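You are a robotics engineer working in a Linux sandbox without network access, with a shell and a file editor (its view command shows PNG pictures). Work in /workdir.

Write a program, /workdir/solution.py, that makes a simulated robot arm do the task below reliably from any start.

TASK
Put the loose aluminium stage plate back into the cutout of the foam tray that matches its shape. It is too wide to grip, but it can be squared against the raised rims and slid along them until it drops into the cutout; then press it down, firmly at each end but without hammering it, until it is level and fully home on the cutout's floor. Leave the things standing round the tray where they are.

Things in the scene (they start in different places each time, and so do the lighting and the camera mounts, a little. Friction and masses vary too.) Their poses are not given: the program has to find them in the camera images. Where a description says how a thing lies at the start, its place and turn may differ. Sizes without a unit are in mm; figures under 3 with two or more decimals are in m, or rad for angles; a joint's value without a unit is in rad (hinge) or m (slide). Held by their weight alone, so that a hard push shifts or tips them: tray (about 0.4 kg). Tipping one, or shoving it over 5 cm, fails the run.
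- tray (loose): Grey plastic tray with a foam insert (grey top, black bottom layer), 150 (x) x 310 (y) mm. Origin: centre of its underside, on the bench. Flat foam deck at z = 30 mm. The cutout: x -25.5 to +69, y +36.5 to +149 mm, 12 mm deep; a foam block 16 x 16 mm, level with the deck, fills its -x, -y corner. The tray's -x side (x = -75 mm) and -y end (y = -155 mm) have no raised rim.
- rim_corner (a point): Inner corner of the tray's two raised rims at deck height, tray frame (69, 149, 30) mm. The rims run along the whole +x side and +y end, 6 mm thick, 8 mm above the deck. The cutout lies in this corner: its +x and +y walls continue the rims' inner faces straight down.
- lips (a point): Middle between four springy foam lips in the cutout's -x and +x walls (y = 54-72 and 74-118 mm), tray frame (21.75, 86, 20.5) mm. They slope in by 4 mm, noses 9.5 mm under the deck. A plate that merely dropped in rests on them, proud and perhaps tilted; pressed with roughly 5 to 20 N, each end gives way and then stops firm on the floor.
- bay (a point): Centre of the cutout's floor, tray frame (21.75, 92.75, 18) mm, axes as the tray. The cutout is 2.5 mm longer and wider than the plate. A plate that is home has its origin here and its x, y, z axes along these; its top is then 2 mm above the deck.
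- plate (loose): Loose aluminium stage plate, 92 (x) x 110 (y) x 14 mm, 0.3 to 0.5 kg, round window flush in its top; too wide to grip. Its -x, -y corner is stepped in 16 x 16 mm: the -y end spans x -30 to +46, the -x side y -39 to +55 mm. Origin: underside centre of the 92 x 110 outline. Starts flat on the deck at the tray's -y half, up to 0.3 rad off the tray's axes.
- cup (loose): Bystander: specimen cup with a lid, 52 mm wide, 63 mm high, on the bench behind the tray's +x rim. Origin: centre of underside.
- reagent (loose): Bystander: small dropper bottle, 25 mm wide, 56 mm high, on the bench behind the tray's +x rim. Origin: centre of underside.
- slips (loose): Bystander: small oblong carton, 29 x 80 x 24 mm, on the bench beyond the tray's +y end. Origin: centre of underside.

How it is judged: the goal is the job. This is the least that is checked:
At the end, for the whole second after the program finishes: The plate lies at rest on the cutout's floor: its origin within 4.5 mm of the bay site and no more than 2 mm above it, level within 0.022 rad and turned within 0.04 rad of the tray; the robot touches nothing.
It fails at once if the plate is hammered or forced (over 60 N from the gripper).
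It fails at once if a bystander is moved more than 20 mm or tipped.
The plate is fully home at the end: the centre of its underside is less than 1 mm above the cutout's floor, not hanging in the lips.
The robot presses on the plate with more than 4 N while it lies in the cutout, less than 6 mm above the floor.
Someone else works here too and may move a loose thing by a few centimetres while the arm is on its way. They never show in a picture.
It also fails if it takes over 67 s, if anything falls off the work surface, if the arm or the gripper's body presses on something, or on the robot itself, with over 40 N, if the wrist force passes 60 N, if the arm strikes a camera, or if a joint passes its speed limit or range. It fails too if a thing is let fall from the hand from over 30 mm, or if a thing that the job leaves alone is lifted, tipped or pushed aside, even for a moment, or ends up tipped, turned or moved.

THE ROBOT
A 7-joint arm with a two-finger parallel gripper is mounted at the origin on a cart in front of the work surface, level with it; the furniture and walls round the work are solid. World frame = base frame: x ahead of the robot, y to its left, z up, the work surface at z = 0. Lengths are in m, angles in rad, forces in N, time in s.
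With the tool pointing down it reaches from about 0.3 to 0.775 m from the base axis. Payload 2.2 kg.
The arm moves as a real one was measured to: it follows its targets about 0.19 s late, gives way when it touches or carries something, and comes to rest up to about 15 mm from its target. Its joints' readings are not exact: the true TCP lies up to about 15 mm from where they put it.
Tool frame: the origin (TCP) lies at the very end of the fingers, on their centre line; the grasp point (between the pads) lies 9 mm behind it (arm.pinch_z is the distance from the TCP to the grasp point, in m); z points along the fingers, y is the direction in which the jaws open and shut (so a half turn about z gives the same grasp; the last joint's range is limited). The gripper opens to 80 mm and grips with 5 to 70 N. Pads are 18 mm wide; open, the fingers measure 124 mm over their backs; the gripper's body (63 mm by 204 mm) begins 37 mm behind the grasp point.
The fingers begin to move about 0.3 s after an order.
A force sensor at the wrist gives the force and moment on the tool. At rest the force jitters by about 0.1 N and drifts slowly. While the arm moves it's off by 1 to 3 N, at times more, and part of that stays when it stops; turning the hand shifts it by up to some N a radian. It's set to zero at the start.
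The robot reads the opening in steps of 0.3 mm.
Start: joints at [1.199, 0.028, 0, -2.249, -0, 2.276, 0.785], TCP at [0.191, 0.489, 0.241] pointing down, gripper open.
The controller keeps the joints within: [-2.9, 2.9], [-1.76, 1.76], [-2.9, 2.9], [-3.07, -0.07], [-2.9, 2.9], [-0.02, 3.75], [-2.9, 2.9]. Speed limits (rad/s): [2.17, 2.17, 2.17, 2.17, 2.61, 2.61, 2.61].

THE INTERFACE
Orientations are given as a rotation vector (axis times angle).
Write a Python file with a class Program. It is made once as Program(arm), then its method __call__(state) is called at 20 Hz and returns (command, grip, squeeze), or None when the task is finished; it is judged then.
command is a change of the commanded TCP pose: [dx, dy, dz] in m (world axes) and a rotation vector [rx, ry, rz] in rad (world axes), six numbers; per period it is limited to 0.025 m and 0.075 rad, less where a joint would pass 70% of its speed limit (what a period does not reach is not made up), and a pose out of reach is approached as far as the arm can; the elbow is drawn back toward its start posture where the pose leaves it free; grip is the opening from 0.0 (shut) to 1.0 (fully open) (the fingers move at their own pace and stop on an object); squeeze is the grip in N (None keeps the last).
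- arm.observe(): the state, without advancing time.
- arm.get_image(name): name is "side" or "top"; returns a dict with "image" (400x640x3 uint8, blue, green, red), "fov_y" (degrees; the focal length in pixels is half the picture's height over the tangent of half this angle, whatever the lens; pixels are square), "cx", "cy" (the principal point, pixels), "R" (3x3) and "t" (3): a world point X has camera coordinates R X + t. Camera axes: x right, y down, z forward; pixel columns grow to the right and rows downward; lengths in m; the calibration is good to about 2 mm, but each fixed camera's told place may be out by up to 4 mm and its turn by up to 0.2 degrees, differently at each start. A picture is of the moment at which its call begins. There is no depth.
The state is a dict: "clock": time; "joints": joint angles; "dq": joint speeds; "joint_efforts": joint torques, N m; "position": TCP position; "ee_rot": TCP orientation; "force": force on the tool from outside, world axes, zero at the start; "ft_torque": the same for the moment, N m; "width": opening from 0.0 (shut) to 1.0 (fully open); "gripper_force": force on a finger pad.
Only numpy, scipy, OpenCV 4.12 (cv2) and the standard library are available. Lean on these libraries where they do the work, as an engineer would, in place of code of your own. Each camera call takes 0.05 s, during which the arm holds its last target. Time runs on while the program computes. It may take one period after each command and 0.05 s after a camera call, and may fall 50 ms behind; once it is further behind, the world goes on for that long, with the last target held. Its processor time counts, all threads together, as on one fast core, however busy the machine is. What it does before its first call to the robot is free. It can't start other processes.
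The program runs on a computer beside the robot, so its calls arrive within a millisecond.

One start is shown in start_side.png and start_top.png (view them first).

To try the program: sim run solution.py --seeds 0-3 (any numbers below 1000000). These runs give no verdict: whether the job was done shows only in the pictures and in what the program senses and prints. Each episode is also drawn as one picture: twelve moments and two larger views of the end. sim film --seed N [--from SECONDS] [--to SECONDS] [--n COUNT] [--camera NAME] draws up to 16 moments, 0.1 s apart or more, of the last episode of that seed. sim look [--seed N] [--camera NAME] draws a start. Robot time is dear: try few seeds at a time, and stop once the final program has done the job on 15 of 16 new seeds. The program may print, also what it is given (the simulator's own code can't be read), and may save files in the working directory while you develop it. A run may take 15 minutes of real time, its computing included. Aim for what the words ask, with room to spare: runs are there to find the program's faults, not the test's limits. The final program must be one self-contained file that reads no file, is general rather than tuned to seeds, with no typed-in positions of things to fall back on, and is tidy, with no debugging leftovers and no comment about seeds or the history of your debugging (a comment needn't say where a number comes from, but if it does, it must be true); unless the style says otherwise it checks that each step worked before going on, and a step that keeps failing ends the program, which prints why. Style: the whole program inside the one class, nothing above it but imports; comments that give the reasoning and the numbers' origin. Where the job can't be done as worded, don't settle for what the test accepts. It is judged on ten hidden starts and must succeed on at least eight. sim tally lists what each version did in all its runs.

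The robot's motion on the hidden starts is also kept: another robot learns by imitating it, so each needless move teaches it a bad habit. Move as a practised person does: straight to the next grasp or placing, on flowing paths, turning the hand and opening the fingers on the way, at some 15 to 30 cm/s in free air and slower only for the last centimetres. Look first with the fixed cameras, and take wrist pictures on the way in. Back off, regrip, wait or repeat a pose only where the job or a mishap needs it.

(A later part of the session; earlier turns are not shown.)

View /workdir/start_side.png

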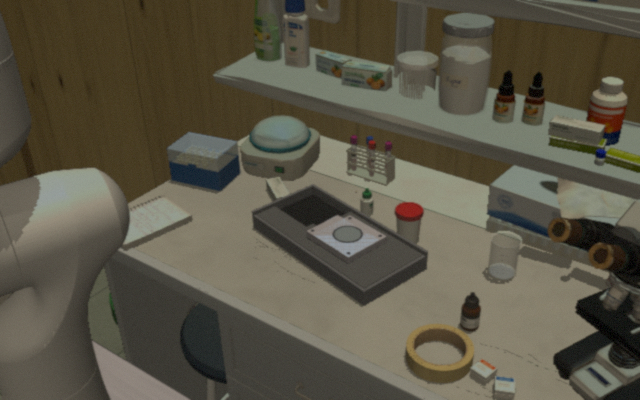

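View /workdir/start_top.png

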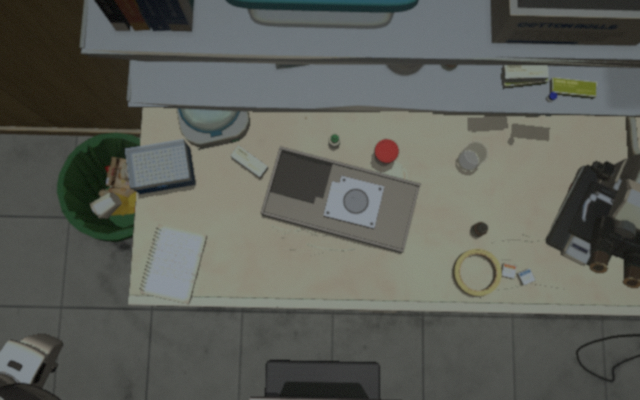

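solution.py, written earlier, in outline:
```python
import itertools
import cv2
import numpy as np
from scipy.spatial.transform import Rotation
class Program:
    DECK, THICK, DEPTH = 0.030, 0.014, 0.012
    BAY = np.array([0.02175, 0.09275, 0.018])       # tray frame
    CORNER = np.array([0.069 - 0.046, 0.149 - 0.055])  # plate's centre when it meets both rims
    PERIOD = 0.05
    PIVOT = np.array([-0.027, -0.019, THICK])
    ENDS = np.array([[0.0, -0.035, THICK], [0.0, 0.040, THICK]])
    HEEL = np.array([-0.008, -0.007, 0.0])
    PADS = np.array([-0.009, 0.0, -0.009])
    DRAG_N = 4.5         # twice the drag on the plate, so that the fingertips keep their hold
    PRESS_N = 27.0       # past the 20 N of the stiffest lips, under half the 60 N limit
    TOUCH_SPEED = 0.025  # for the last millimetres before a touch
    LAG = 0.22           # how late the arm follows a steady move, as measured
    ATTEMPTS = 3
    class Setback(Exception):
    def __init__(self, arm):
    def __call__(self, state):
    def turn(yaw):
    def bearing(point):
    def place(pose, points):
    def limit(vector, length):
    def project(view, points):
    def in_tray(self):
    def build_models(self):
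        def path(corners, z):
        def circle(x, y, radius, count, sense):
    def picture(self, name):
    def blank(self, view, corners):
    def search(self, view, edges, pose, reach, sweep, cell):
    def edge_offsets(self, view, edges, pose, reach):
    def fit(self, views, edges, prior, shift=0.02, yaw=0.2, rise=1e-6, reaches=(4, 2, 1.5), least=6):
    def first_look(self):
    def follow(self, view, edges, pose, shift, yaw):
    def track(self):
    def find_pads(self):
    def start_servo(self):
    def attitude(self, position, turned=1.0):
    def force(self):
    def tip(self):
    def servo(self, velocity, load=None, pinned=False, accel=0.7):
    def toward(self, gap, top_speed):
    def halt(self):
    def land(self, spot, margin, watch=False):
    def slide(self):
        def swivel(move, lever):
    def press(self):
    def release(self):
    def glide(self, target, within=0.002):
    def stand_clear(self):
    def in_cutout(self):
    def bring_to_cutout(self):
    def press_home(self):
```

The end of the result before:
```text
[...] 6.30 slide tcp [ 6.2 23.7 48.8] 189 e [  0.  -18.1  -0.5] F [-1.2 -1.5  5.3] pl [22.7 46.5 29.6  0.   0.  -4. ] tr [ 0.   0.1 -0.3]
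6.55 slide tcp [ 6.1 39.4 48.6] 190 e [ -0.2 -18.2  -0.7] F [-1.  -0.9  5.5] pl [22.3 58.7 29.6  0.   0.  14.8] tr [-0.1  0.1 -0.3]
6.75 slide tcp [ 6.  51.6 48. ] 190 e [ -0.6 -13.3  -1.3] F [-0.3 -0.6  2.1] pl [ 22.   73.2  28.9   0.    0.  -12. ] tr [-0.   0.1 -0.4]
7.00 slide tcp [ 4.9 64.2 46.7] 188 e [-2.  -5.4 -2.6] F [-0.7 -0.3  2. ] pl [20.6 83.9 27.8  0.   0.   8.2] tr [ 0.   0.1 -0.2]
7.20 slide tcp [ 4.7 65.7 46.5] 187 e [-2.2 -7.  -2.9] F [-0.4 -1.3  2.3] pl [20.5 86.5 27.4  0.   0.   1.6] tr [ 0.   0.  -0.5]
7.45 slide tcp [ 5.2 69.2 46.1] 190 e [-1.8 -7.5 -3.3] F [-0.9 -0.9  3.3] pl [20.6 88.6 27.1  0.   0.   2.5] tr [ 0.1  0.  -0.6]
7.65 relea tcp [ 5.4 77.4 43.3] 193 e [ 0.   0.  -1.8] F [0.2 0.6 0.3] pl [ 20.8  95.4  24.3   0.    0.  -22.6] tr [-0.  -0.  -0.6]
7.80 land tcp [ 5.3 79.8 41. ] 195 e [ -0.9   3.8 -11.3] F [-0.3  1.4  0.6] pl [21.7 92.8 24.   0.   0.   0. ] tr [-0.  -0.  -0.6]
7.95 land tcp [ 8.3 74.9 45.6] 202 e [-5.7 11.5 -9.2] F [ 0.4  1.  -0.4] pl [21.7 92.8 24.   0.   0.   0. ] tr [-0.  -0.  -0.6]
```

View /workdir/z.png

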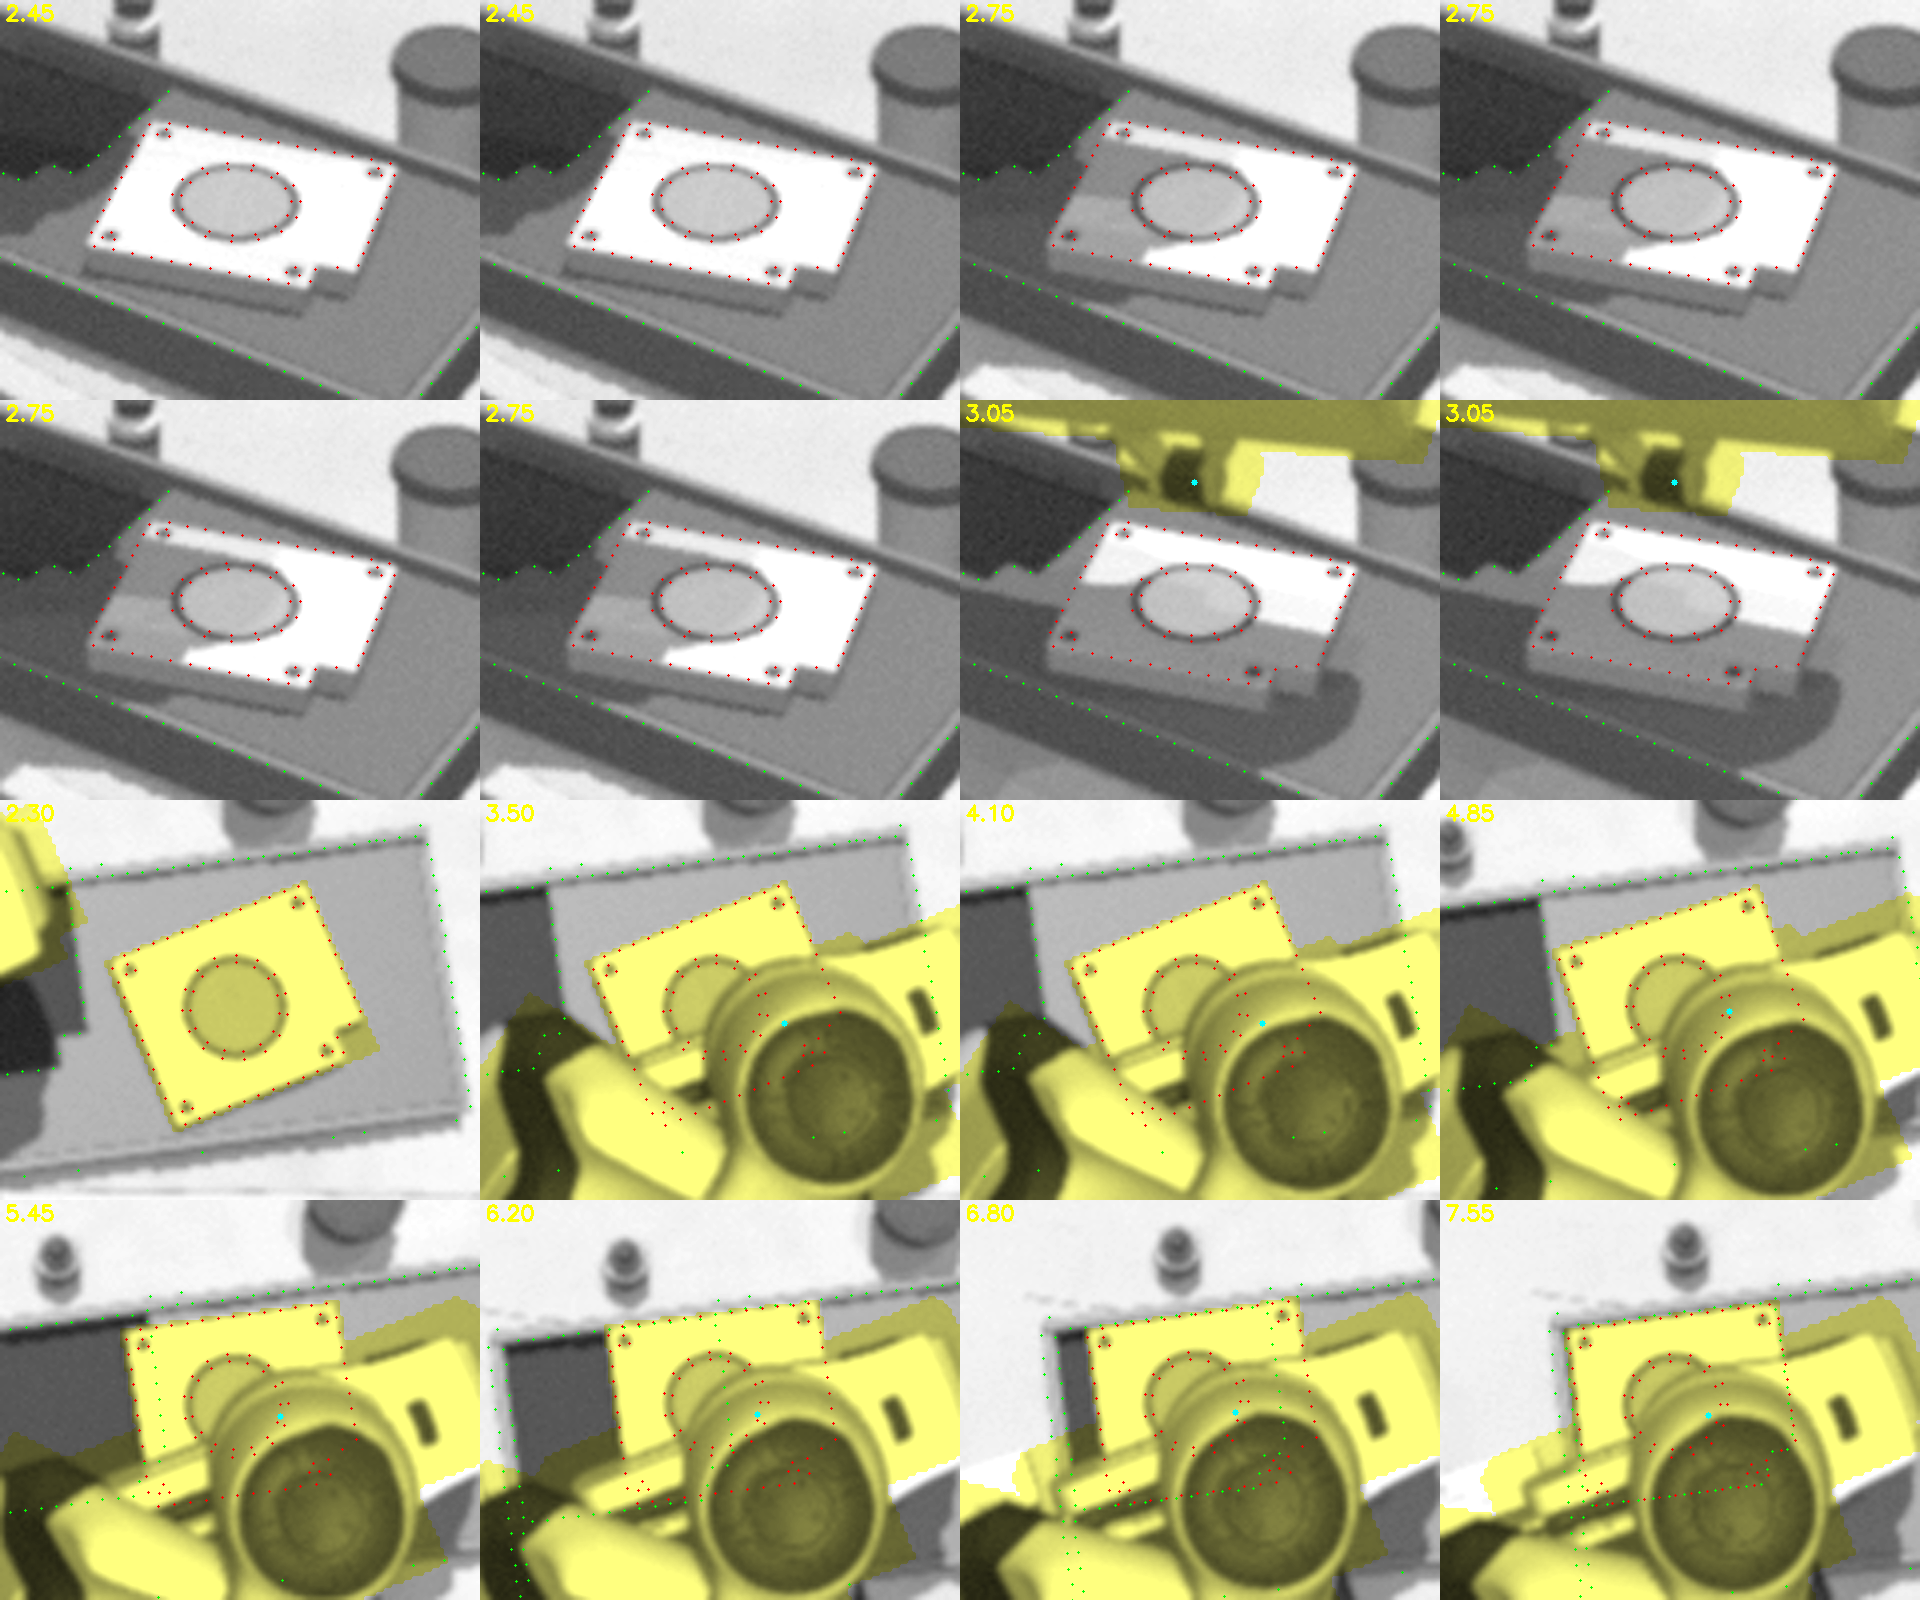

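```bash
cd /workdir; python3 show.py 1 1 5.8 9 | cut -c1-150; python3 -c "
import pickle,numpy as np,cv2
from solution import Program
p=Program(None)
log,pics=pickle.load(open('data/r2.pkl','rb'));z0=[l for l in log if l['phase']=='slide'][5]['st']['position'][2]
o=None
for l in log:
    if l['phase']=='press':
        if o!='press': print()
        print('%.0fN:%.1f'%((l['st']['force']-l['zero'])[2],1e3*(z0-l['st']['position'][2])),end=' ')
    o=l['phase']
rows=[]
for s in (2,11,0):
  log,pics=pickle.load(open(f'data/r{s}.pkl','rb'));T=[]
  S=[v for v in pics if v['name']=='side']
  l=log[-1]; home=np.r_[p.place(l['tray'],p.BAY),l['tray'][3:]]
  for v in (S[-2],S[-1],pics[-2]):
    o=p.project(v,p.place(home,[0,0,.014])).astype(int)-[45,32];z=7
    im=cv2.cvtColor(cv2.convertScaleAbs(cv2.resize(v['grey'][o[1]:o[1]+64,o[0]:o[0]+90],None,fx=z,fy=z,interpolation=cv2.INTER_CUBIC),alpha=1.4),cv2.COLOR_GRAY2BGR)
    for u in p.project(v,p.place(home,p.plate_edges[:,:3])): cv2.circle(im,tuple(((u-o+.5)*z).astype(int)),1,(0,0,255),-1)
    T.append(im)
  rows.append(np.hstack(T))
cv2.imwrite('z.png',np.vstack(rows))
"
```

View /workdir/z.png

```text
5.85 slide tcp [  7.4 -36.9  50.4] 268 e [  0.9 -21.1  -0.1] F [-1.  -1.7  5.5] pl [ 22.4 -11.3  30.    0.   -0.   -0.4] tr [2.7 2.5 6.4]
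5.90 slide tcp [  7.4 -33.1  50.3] 267 e [  0.7 -20.6  -0.1] F [-1.1 -0.9  5.6] pl [22.5 -4.  29.9  0.  -0.  -7.5] tr [2.7 2.5 6.4]
6.00 slide tcp [  7.4 -26.   50.3] 267 e [  0.4 -20.   -0.2] F [-1.6 -1.9  5.4] pl [22.4 -0.5 29.9  0.  -0.  -2.7] tr [2.8 2.6 7. ]
6.05 slide tcp [  7.4 -22.5  50.2] 267 e [  0.2 -19.8  -0.2] F [-0.4 -1.5  5.3] pl [22.4  6.3 29.9  0.  -0.  -9.8] tr [2.8 2.6 7. ]
6.15 slide tcp [  7.2 -16.1  50.2] 267 e [ -0.1 -19.8  -0.3] F [-0.6 -1.4  4.8] pl [22.2  9.5 29.9  0.  -0.  -5.3] tr [2.9 2.6 7.3]
6.20 slide tcp [  7.1 -12.8  50.1] 267 e [ -0.3 -19.8  -0.3] F [-0.8 -0.6  4.9] pl [ 22.2  15.8  29.9   0.   -0.  -13.6] tr [2.9 2.6 7.3]
6.30 slide tcp [ 7.  -6.4 50. ] 267 e [ -0.5 -19.9  -0.4] F [-0.6 -1.6  4.6] pl [ 22.1  19.   29.8   0.   -0.  -11.7] tr [2.9 2.6 7.5]
6.35 slide tcp [ 6.9 -3.1 50. ] 267 e [ -0.5 -19.8  -0.4] F [-0.9 -1.3  4.2] pl [ 22.1  25.5  29.8   0.   -0.  -15.6] tr [2.9 2.6 7.5]
6.45 slide tcp [ 6.8  3.5 49.9] 267 e [ -0.6 -19.7  -0.5] F [-0.4 -1.7  4.8] pl [ 22.   28.7  29.8   0.   -0.  -16.7] tr [2.8 2.6 7.6]
6.50 slide tcp [ 6.8  6.9 49.9] 267 e [ -0.7 -19.5  -0.6] F [-0.4 -1.7  4.8] pl [ 22.   35.4  29.7   0.   -0.  -18.5] tr [2.8 2.6 7.6]
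6.60 slide tcp [ 6.8 13.6 49.8] 268 e [ -0.6 -19.4  -0.6] F [-0.4 -1.4  4.1] pl [ 22.   38.5  29.7   0.   -0.  -14.9] tr [2.8 2.6 7.6]
6.65 slide tcp [ 6.9 17.  49.8] 269 e [ -0.6 -19.2  -0.6] F [-0.6 -1.3  4.8] pl [ 22.1  45.2  29.7   0.   -0.  -16.1] tr [2.8 2.6 7.6]
6.75 slide tcp [ 7.2 23.5 50.1] 274 e [ -0.3 -19.2  -0.3] F [-0.4 -1.4  5.4] pl [ 22.1  48.4  29.7   0.   -0.  -12.9] tr [2.8 2.6 7.6]
6.80 slide tcp [ 7.4 27.  50.2] 277 e [ -0.  -19.   -0.2] F [-0.3 -0.5  3.5] pl [ 22.6  55.   30.    0.   -0.  -12.9] tr [2.8 2.6 7.6]
6.90 slide tcp [ 7.6 34.  50.1] 281 e [ -0.1 -18.   -0.3] F [-0.6 -0.8  4.9] pl [22.  58.3 29.9  0.  -0.   6.2] tr [2.9 2.6 7.4]
6.95 slide tcp [ 7.5 37.6 49.9] 283 e [ -0.2 -16.8  -0.5] F [-0.5 -0.1  4.4] pl [ 22.3  65.1  29.7   0.   -0.  -10.8] tr [2.9 2.6 7.4]
7.05 slide tcp [ 7.4 44.3 49.5] 285 e [ -0.5 -13.7  -0.9] F [ 0.2 -1.   3.6] pl [21.5 68.8 29.4  0.  -0.  20.9] tr [2.8 2.6 7.3]
7.10 slide tcp [ 7.4 47.3 49.3] 286 e [ -0.5 -12.   -1.1] F [-0.4 -0.3  3.8] pl [ 22.   74.4  29.    0.   -0.  -13.9] tr [2.8 2.6 7.3]
7.20 slide tcp [ 7.3 52.3 48.8] 287 e [-0.8 -9.2 -1.6] F [-0.4 -0.3  3. ] pl [21.4 77.3 28.8  0.  -0.  18.4] tr [2.8 2.7 7.2]
7.25 slide tcp [ 7.1 54.3 48.6] 287 e [-1.  -8.2 -1.8] F [-0.5 -0.5  3. ] pl [ 21.6  80.9  28.4   0.   -0.  -12.4] tr [2.8 2.7 7.2]
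7.35 slide tcp [ 6.8 56.3 48.3] 287 e [-1.5 -7.7 -2.1] F [-0.8 -1.   3.4] pl [21.1 81.9 28.2  0.  -0.   6. ] tr [2.9 2.7 6.8]
7.40 slide tcp [ 6.6 56.9 48.3] 288 e [-1.6 -8.  -2.1] F [-0.2 -1.   3.3] pl [20.9 83.1 28.1  0.  -0.  -4.3] tr [2.9 2.7 6.8]
7.50 slide tcp [ 6.5 57.6 48.2] 289 e [-1.7 -8.9 -2.2] F [-0.7 -1.1  3.4] pl [20.9 83.3 28.   0.  -0.  -0.5] tr [2.9 2.6 7. ]
7.55 slide tcp [ 6.5 58.2 48.2] 289 e [-1.8 -9.  -2.3] F [-0.8 -1.2  3.2] pl [20.9 84.2 28.   0.  -0.  -7.9] tr [2.9 2.6 7. ]
7.65 slide tcp [ 6.4 60.1 48. ] 289 e [-1.9 -8.8 -2.4] F [-0.8 -1.6  3.1] pl [20.8 84.9 27.9  0.  -0.  -6.1] tr [2.9 2.6 6.6]
7.70 slide tcp [ 6.3 61.5 47.9] 289 e [-1.9 -8.2 -2.6] F [-0.7 -1.4  3. ] pl [ 20.9  87.   27.7   0.   -0.  -24.1] tr [2.9 2.6 6.6]
7.80 slide tcp [ 6.4 64.9 47.6] 290 e [-1.9 -6.3 -2.8] F [-0.6 -0.7  2.6] pl [20.8 88.9 27.5  0.  -0.  -5.6] tr [2.9 2.7 6.7]
7.85 slide tcp [ 6.4 67.2 47.4] 290 e [-1.8 -4.9 -3. ] F [0.1 0.9 0.2] pl [ 21.1  92.6  27.2   0.   -0.  -29.7] tr [2.9 2.7 6.7]
7.95 slide tcp [ 6.5 71.7 46.3] 289 e [-1.9 -1.9 -4.2] F [0.9 0.6 0.5] pl [20.5 91.9 26.7  0.  -0.  -5.9] tr [2.9 2.6 7.2]
8.00 relea tcp [ 6.6 73.4 45.4] 290 e [ 0.   0.  -1.7] F [0.5 0.8 1. ] pl [ 20.8  95.2  25.3   0.   -0.  -32. ] tr [2.9 2.6 7.2]
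8.05 relea tcp [ 6.7 74.1 44.8] 291 e [ 0.1  0.7 -4.9] F [0.6 0.8 1.2] pl [ 20.8  95.2  25.3   0.   -0.  -32. ] tr [2.9 2.6 7.2]
8.10 land tcp [ 6.6 74.3 44. ] 292 e [-1.   2.4 -8. ] F [0.3 0.4 0.4] pl [21.8 92.8 24.   0.   0.   0. ] tr [2.9 2.6 7.2]
8.15 land tcp [ 6.5 74.5 43.6] 291 e [ -3.1   5.4 -10.2] F [ 0.2  0.9 -0.1] pl [21.8 92.8 24.   0.   0.   0. ] tr [2.9 2.6 7.2]
8.20 land tcp [ 6.9 74.1 44.3] 292 e [ -5.5   9.2 -10.8] F [ 0.5  1.4 -0.6] pl [21.8 92.8 24.   0.   0.   0. ] tr [2.9 2.6 7.2]
8.25 land tcp [ 7.9 72.8 45.7] 295 e [-8.1 13.2 -9.6] F [-0.3  1.3 -0.4] pl [21.8 92.8 24.   0.   0.   0. ] tr [2.9 2.6 7.2]
8.30 land tcp [ 9.4 70.6 47.7] 298 e [-9.9 16.3 -6.5] F [-0.2  1.3  0.5] pl [21.8 92.8 24.   0.   0.   0. ] tr [2.9 2.6 7.2]
8.35 land tcp [11.6 67.7 50. ] 303 e [-10.1  17.2  -3.1] F [-0.2  1.   0.3] pl [21.8 92.8 24.   0.   0.   0. ] tr [2.9 2.6 7.2]
8.40 land tcp [14.  64.4 52. ] 306 e [-9.2 16.5 -0.2] F [0.3 0.6 0.5] pl [21.8 92.8 24.   0.   0.   0. ] tr [2.9 2.6 7.2]
8.45 land tcp [16.5 60.7 53.4] 307 e [-7.8 14.7  1.9] F [ 0.5  0.4 -0.3] pl [21.8 92.8 24.   0.   0.   0. ] tr [2.9 2.6 7.2]
8.50 land tcp [18.8 57.  54.7] 307 e [-6.2 12.2  3.6] F [0.3 0.1 0.1] pl [21.8 92.8 24.   0.   0.   0. ] tr [2.9 2.6 7.2]
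8.55 land tcp [20.8 53.4 55.7] 307 e [-4.8  9.6  5.9] F [0.  0.3 0.3] pl [21.8 92.8 24.   0.   0.   0. ] tr [2.9 2.6 7.2]
8.60 land tcp [22.4 50.2 56.2] 307 e [-3.5  7.   7.7] F [-0.   0.3 -0. ] pl [21.8 92.8 24.   0.   0.   0. ] tr [2.9 2.6 7.2]
8.65 land tcp [23.6 47.6 56.2] 307 e [-2.6  4.9  8.9] F [-0.  -0.2  0.2] pl [21.8 92.8 24.   0.   0.   0. ] tr [2.9 2.6 7.2]
8.70 land tcp [24.3 45.8 55.5] 307 e [-2.   3.3  9.5] F [ 0.  -0.3  0.1] pl [21.8 92.8 24.   0.   0.   0. ] tr [2.9 2.6 7.2]
8.75 land tcp [24.5 44.8 54. ] 305 e [-2.   2.6  9.2] F [ 0.2 -0.1  0.1] pl [21.8 92.8 24.   0.   0.   0. ] tr [2.9 2.6 7.2]
8.80 land tcp [24.3 44.4 51.9] 302 e [-2.2  2.3  8.4] F [-0.1 -0.  -0.2] pl [21.8 92.8 24.   0.   0.   0. ] tr [2.9 2.6 7.2]
8.85 land tcp [24.1 44.4 49.7] 299 e [-2.5  2.5  7.4] F [-0.1 -0.1 -0. ] pl [21.8 92.8 24.   0.   0.   0. ] tr [2.9 2.6 7.2]
8.90 land tcp [24.  44.6 47.6] 296 e [-2.6  2.8  6.5] F [-0.4  0.2 -0.3] pl [21.8 92.8 24.   0.   0.   0. ] tr [2.9 2.6 7.2]
8.95 land tcp [24.1 44.8 45.7] 293 e [-2.6  3.   5.9] F [-0.3  0.4 -0.6] pl [21.8 92.8 24.   0.   0.   0. ] tr [2.9 2.6 7.2]
9.00 land tcp [24.4 44.8 44.2] 292 e [-2.3  3.1  5.6] F [-0.6 -0.1  0.7] pl [21.8 92.8 24.   0.   0.   0. ] tr [2.9 2.6 7.2]

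3N:8.0 3N:8.3 4N:8.7 2N:9.9 8N:11.4 3N:12.1 16N:13.1 14N:13.0 14N:13.1 13N:13.1 15N:13.1 18N:13.2 20N:13.3 21N:13.4 22N:13.4 23N:13.4 25N:13.5 26N:13.6 27N:13.6 27N:13.6 
7N:12.9 5N:12.8 4N:12.8 6N:12.9 9N:13.1 10N:13.2 11N:13.3 12N:13.3 14N:13.3 15N:13.4 17N:13.4 18N:13.5 19N:13.5 21N:13.6 22N:13.6 24N:13.7 25N:13.8 26N:13.8 27N:13.9 27N:13.9 
5N:12.8 4N:12.7 4N:12.7 6N:12.9 9N:13.0 11N:13.1 12N:13.1 12N:13.1 13N:13.1 15N:13.2 17N:13.3 18N:13.3 19N:13.4 21N:13.5 22N:13.5 24N:13.6 26N:13.7 27N:13.8 27N:13.8 27N:13.8 
6N:12.9 4N:12.9 4N:12.9 6N:13.0 9N:13.2 11N:13.3 11N:13.3 12N:13.4 14N:13.4 16N:13.5 17N:13.5 18N:13.6 19N:13.6 21N:13.7 22N:13.7 24N:13.8 25N:13.9 26N:13.9 27N:14.0 27N:14.0 
6N:12.8 4N:12.7 4N:12.7 6N:12.8 9N:13.0 12N:13.1 12N:13.1 12N:13.1 14N:13.1 16N:13.2 17N:13.3 18N:13.3 19N:13.4 21N:13.4 23N:13.5 24N:13.6 25N:13.7 26N:13.8 27N:13.8 27N:13.8 
6N:12.9 4N:12.9 5N:12.9 6N:13.0 9N:13.2 10N:13.3 11N:13.3 12N:13.4 13N:13.4 16N:13.5 17N:13.5 18N:13.6 19N:13.6 21N:13.7 22N:13.7 24N:13.8 25N:13.9 27N:13.9 27N:14.0 27N:14.0
```

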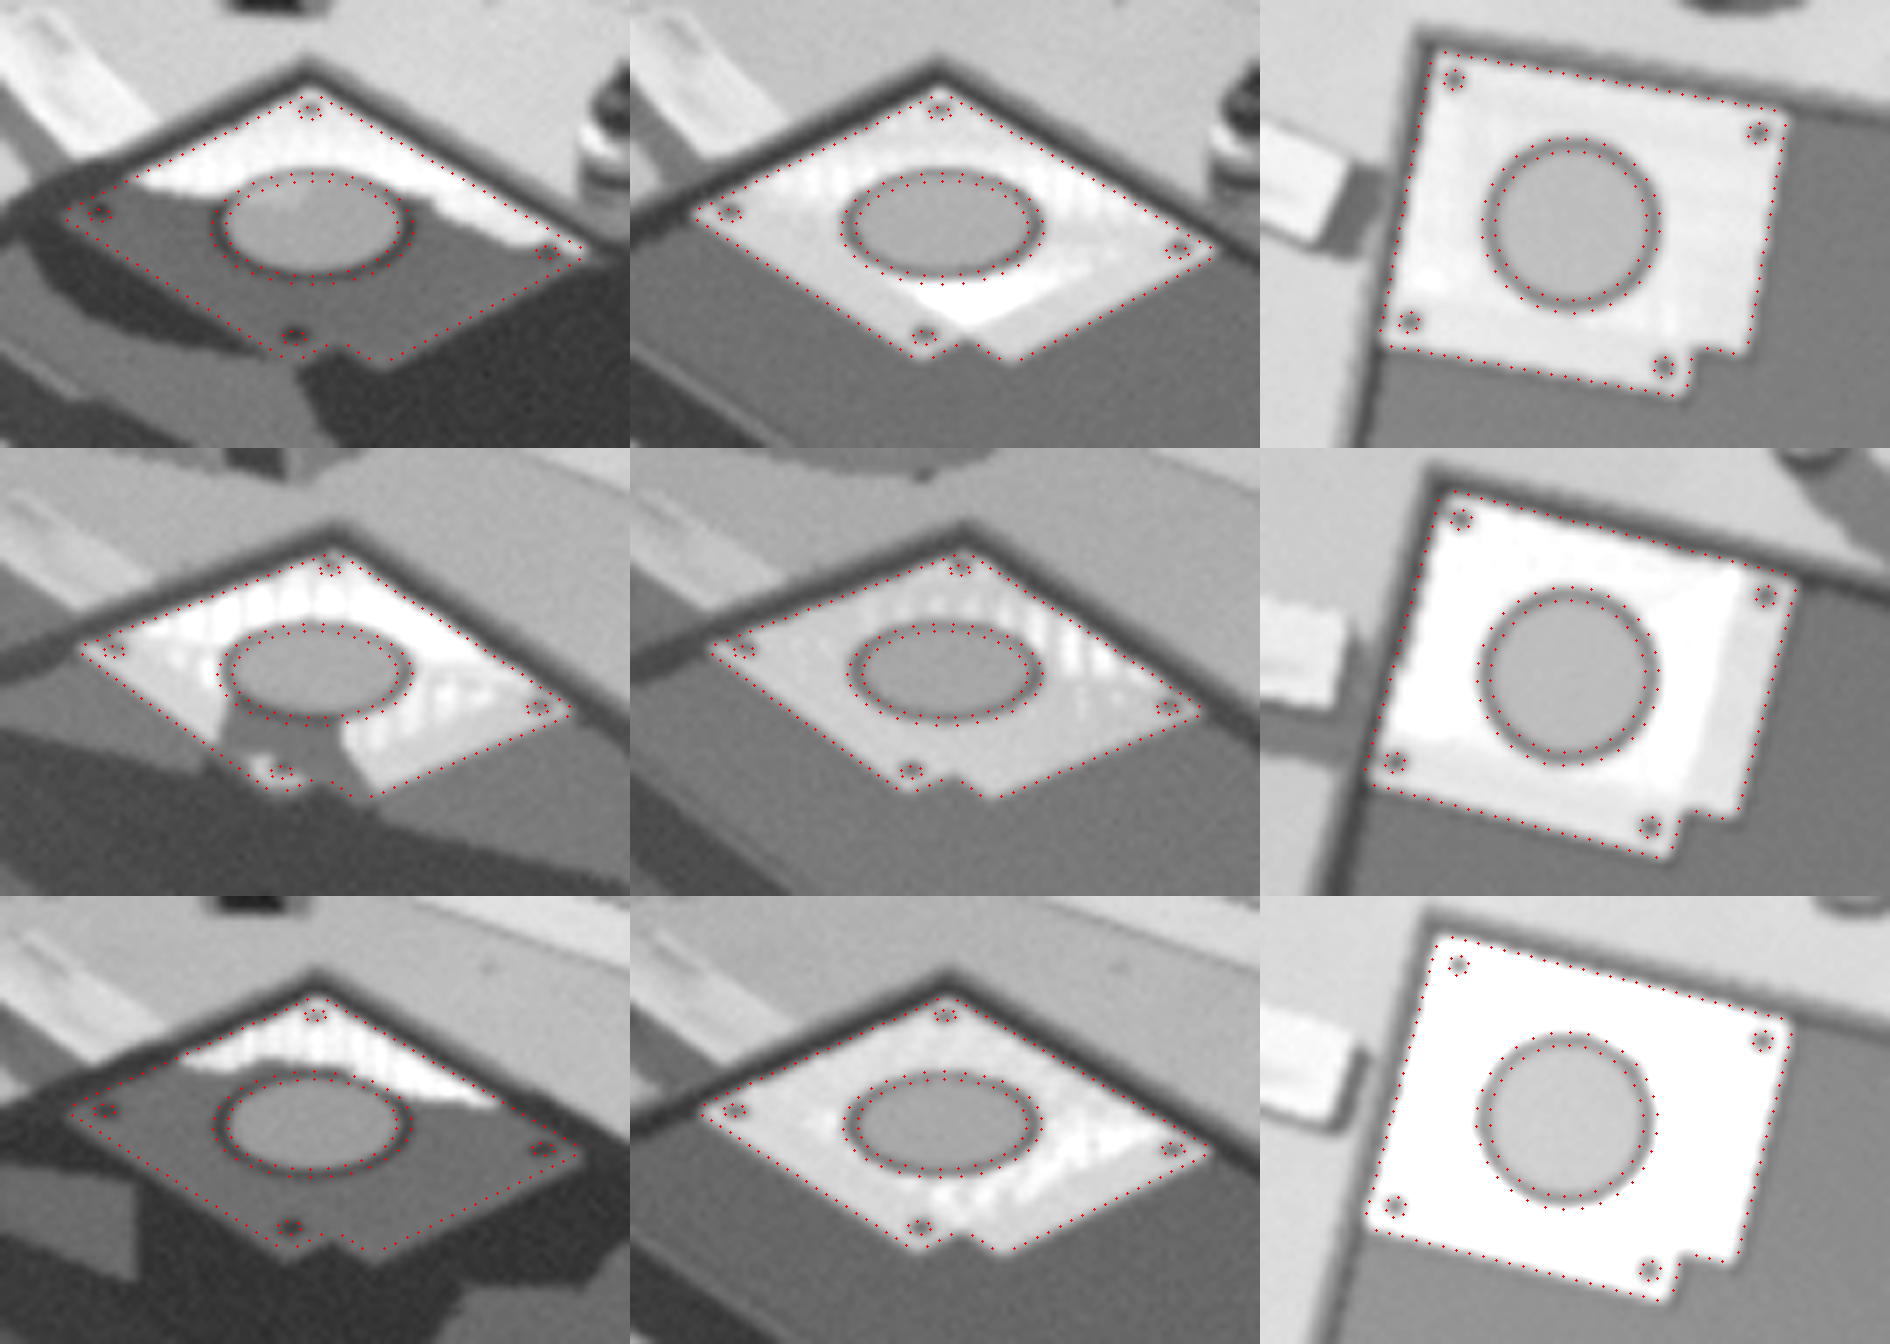

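```bash
cd /workdir; python3 show.py 1 1 3.9 5.9 | cut -c1-150
```

```text
3.90 land tcp [-33.5 -91.9  57.3] 240 e [1.  4.1 8.8] F [0.2 1.1 0.4] pl [-17.4 -63.   30.    0.    0.  -46.6] tr [ 0.   0.  -0.3]
4.00 land tcp [-35.2 -93.   53.6] 238 e [-0.6  3.1  7.5] F [0.3 1.  0.1] pl [-17.4 -63.   30.    0.    0.  -46.9] tr [ 0.   0.  -0.1]
4.05 land tcp [-36.1 -93.7  51.7] 237 e [-1.6  2.3  6.9] F [0.3 1.1 0.1] pl [-17.4 -63.   30.    0.    0.  -46.9] tr [ 0.   0.  -0.1]
4.10 slide tcp [-36.4 -94.5  50.4] 238 e [-0.6 -0.2  0. ] F [-1.5  3.   8. ] pl [-17.4 -63.   30.    0.    0.  -46.9] tr [ 0.   0.  -0.1]
4.20 slide tcp [-35.6 -95.1  50.7] 241 e [-3.2 -2.4  0.3] F [-1.1  1.5  3.9] pl [-17.  -63.7  30.    0.    0.  -34.9] tr [ 0.   0.  -0.2]
4.25 slide tcp [-35.2 -95.2  50.9] 241 e [-5.1 -3.5  0.5] F [-0.9  0.6  2. ] pl [-16.5 -63.9  30.    0.    0.  -30.3] tr [ 0.   0.  -0.2]
4.35 slide tcp [-34.3 -95.2  50.7] 242 e [-8.7 -5.7  0.3] F [-2.   0.7  4.5] pl [-16.4 -64.   30.    0.    0.  -25.4] tr [ 0.   0.  -0.3]
4.40 slide tcp [-33.  -95.2  50.7] 243 e [-9.7 -6.8  0.3] F [-1.7  0.4  4.9] pl [-14.6 -63.8  30.    0.    0.  -16.9] tr [ 0.   0.  -0.3]
4.50 slide tcp [-29.6 -94.9  50.9] 248 e [-10.7  -8.8   0.5] F [-1.2 -0.1  3.6] pl [-13.1 -63.4  30.    0.    0.  -14.2] tr [0.  0.  0.1]
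4.55 slide tcp [-27.5 -94.3  50.9] 250 e [-10.8  -9.4   0.5] F [-0.6 -0.1  3.3] pl [ -9.2 -62.3  30.    0.    0.   -1.9] tr [0.  0.  0.1]
4.65 slide tcp [-23.  -92.   50.9] 254 e [-10.7  -9.4   0.4] F [-1.1 -1.   4.3] pl [ -6.9 -61.4  30.    0.    0.   -5.4] tr [-0. -0. -0.]
4.70 slide tcp [-20.4 -90.3  50.8] 257 e [-10.3  -8.9   0.4] F [-1.  -0.7  3.9] pl [ -1.9 -58.4  30.    0.    0.   -4.6] tr [-0. -0. -0.]
4.80 slide tcp [-15.4 -86.7  50.9] 261 e [-10.   -7.3   0.5] F [-0.7 -0.2  4. ] pl [  0.7 -57.2  30.    0.    0.  -21.7] tr [ 0.   0.  -0.1]
4.85 slide tcp [-13.  -84.8  50.9] 264 e [-9.5 -7.   0.5] F [-0.4 -0.2  4.4] pl [  5.7 -53.6  30.    0.    0.  -28. ] tr [ 0.   0.  -0.1]
4.95 slide tcp [ -8.8 -81.5  50.9] 267 e [-8.5 -7.9  0.5] F [-1.5 -0.6  4.6] pl [  8.  -52.4  30.    0.    0.  -47.5] tr [ 0.   0.  -0.3]
5.00 slide tcp [ -6.9 -80.1  50.9] 267 e [-7.8 -9.1  0.5] F [-1.3 -0.5  4.5] pl [ 12.  -49.6  30.    0.    0.  -53.2] tr [ 0.   0.  -0.3]
5.10 slide tcp [ -3.9 -77.6  50.8] 266 e [ -6.2 -13.    0.4] F [-0.8 -0.3  4.4] pl [ 13.9 -48.7  30.    0.    0.  -64. ] tr [ 0.  -0.  -0.2]
5.15 slide tcp [ -2.7 -76.1  50.8] 265 e [ -5.4 -14.8   0.4] F [-0.5 -0.6  4.4] pl [ 16.5 -46.2  30.    0.    0.  -75.7] tr [ 0.  -0.  -0.2]
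5.25 slide tcp [ -1.  -72.5  50.6] 264 e [ -4.3 -17.7   0.2] F [-1.9 -1.2  5.5] pl [ 17.6 -45.3  30.    0.   -0.  -89. ] tr [ 0.  -0.  -0.5]
5.30 slide tcp [ -0.1 -70.5  50.6] 264 e [ -3.7 -18.9   0.2] F [-1.7 -1.6  6. ] pl [ 19.2 -41.3  30.    0.   -0.  -89. ] tr [ 0.  -0.  -0.5]
5.40 slide tcp [  2.  -65.6  50.6] 265 e [ -2.  -20.5   0.1] F [-2.  -2.2  6.2] pl [ 19.7 -38.2  30.    0.   -0.  -50.3] tr [ 0.  -0.  -0.2]
5.45 slide tcp [  3.2 -62.5  50.5] 266 e [ -0.8 -20.7   0.1] F [-1.6 -1.7  6.2] pl [ 22.  -32.5  30.    0.   -0.  -50.3] tr [ 0.  -0.  -0.2]
5.55 slide tcp [  5.6 -56.1  50.4] 267 e [  1.3 -20.9   0. ] F [-2.  -2.4  7.8] pl [ 22.4 -27.6  30.    0.   -0.   -2.1] tr [ 0.1 -0.   0.4]
5.60 slide tcp [  6.6 -53.1  50.4] 268 e [  2.2 -21.    0. ] F [-2.5 -1.6  7.3] pl [ 24.5 -21.4  29.9   0.   -0.   -2.1] tr [ 0.1 -0.   0.4]
5.70 slide tcp [  7.6 -47.2  50.4] 268 e [  2.1 -21.7   0. ] F [-2.1 -2.3  6.2] pl [ 22.9 -20.2  29.9   0.   -0.   -0.7] tr [2.2 1.9 4.3]
5.75 slide tcp [  7.5 -43.9  50.5] 268 e [  1.7 -21.6   0. ] F [-0.6 -1.   5.3] pl [ 23.  -13.9  30.    0.   -0.   -0.7] tr [2.2 1.9 4.3]
5.85 slide tcp [  7.4 -36.9  50.4] 268 e [  0.9 -21.1  -0.1] F [-1.  -1.7  5.5] pl [ 22.4 -11.3  30.    0.   -0.   -0.4] tr [2.7 2.5 6.4]
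5.90 slide tcp [  7.4 -33.1  50.3] 267 e [  0.7 -20.6  -0.1] F [-1.1 -0.9  5.6] pl [22.5 -4.  29.9  0.  -0.  -7.5] tr [2.7 2.5 6.4]
```

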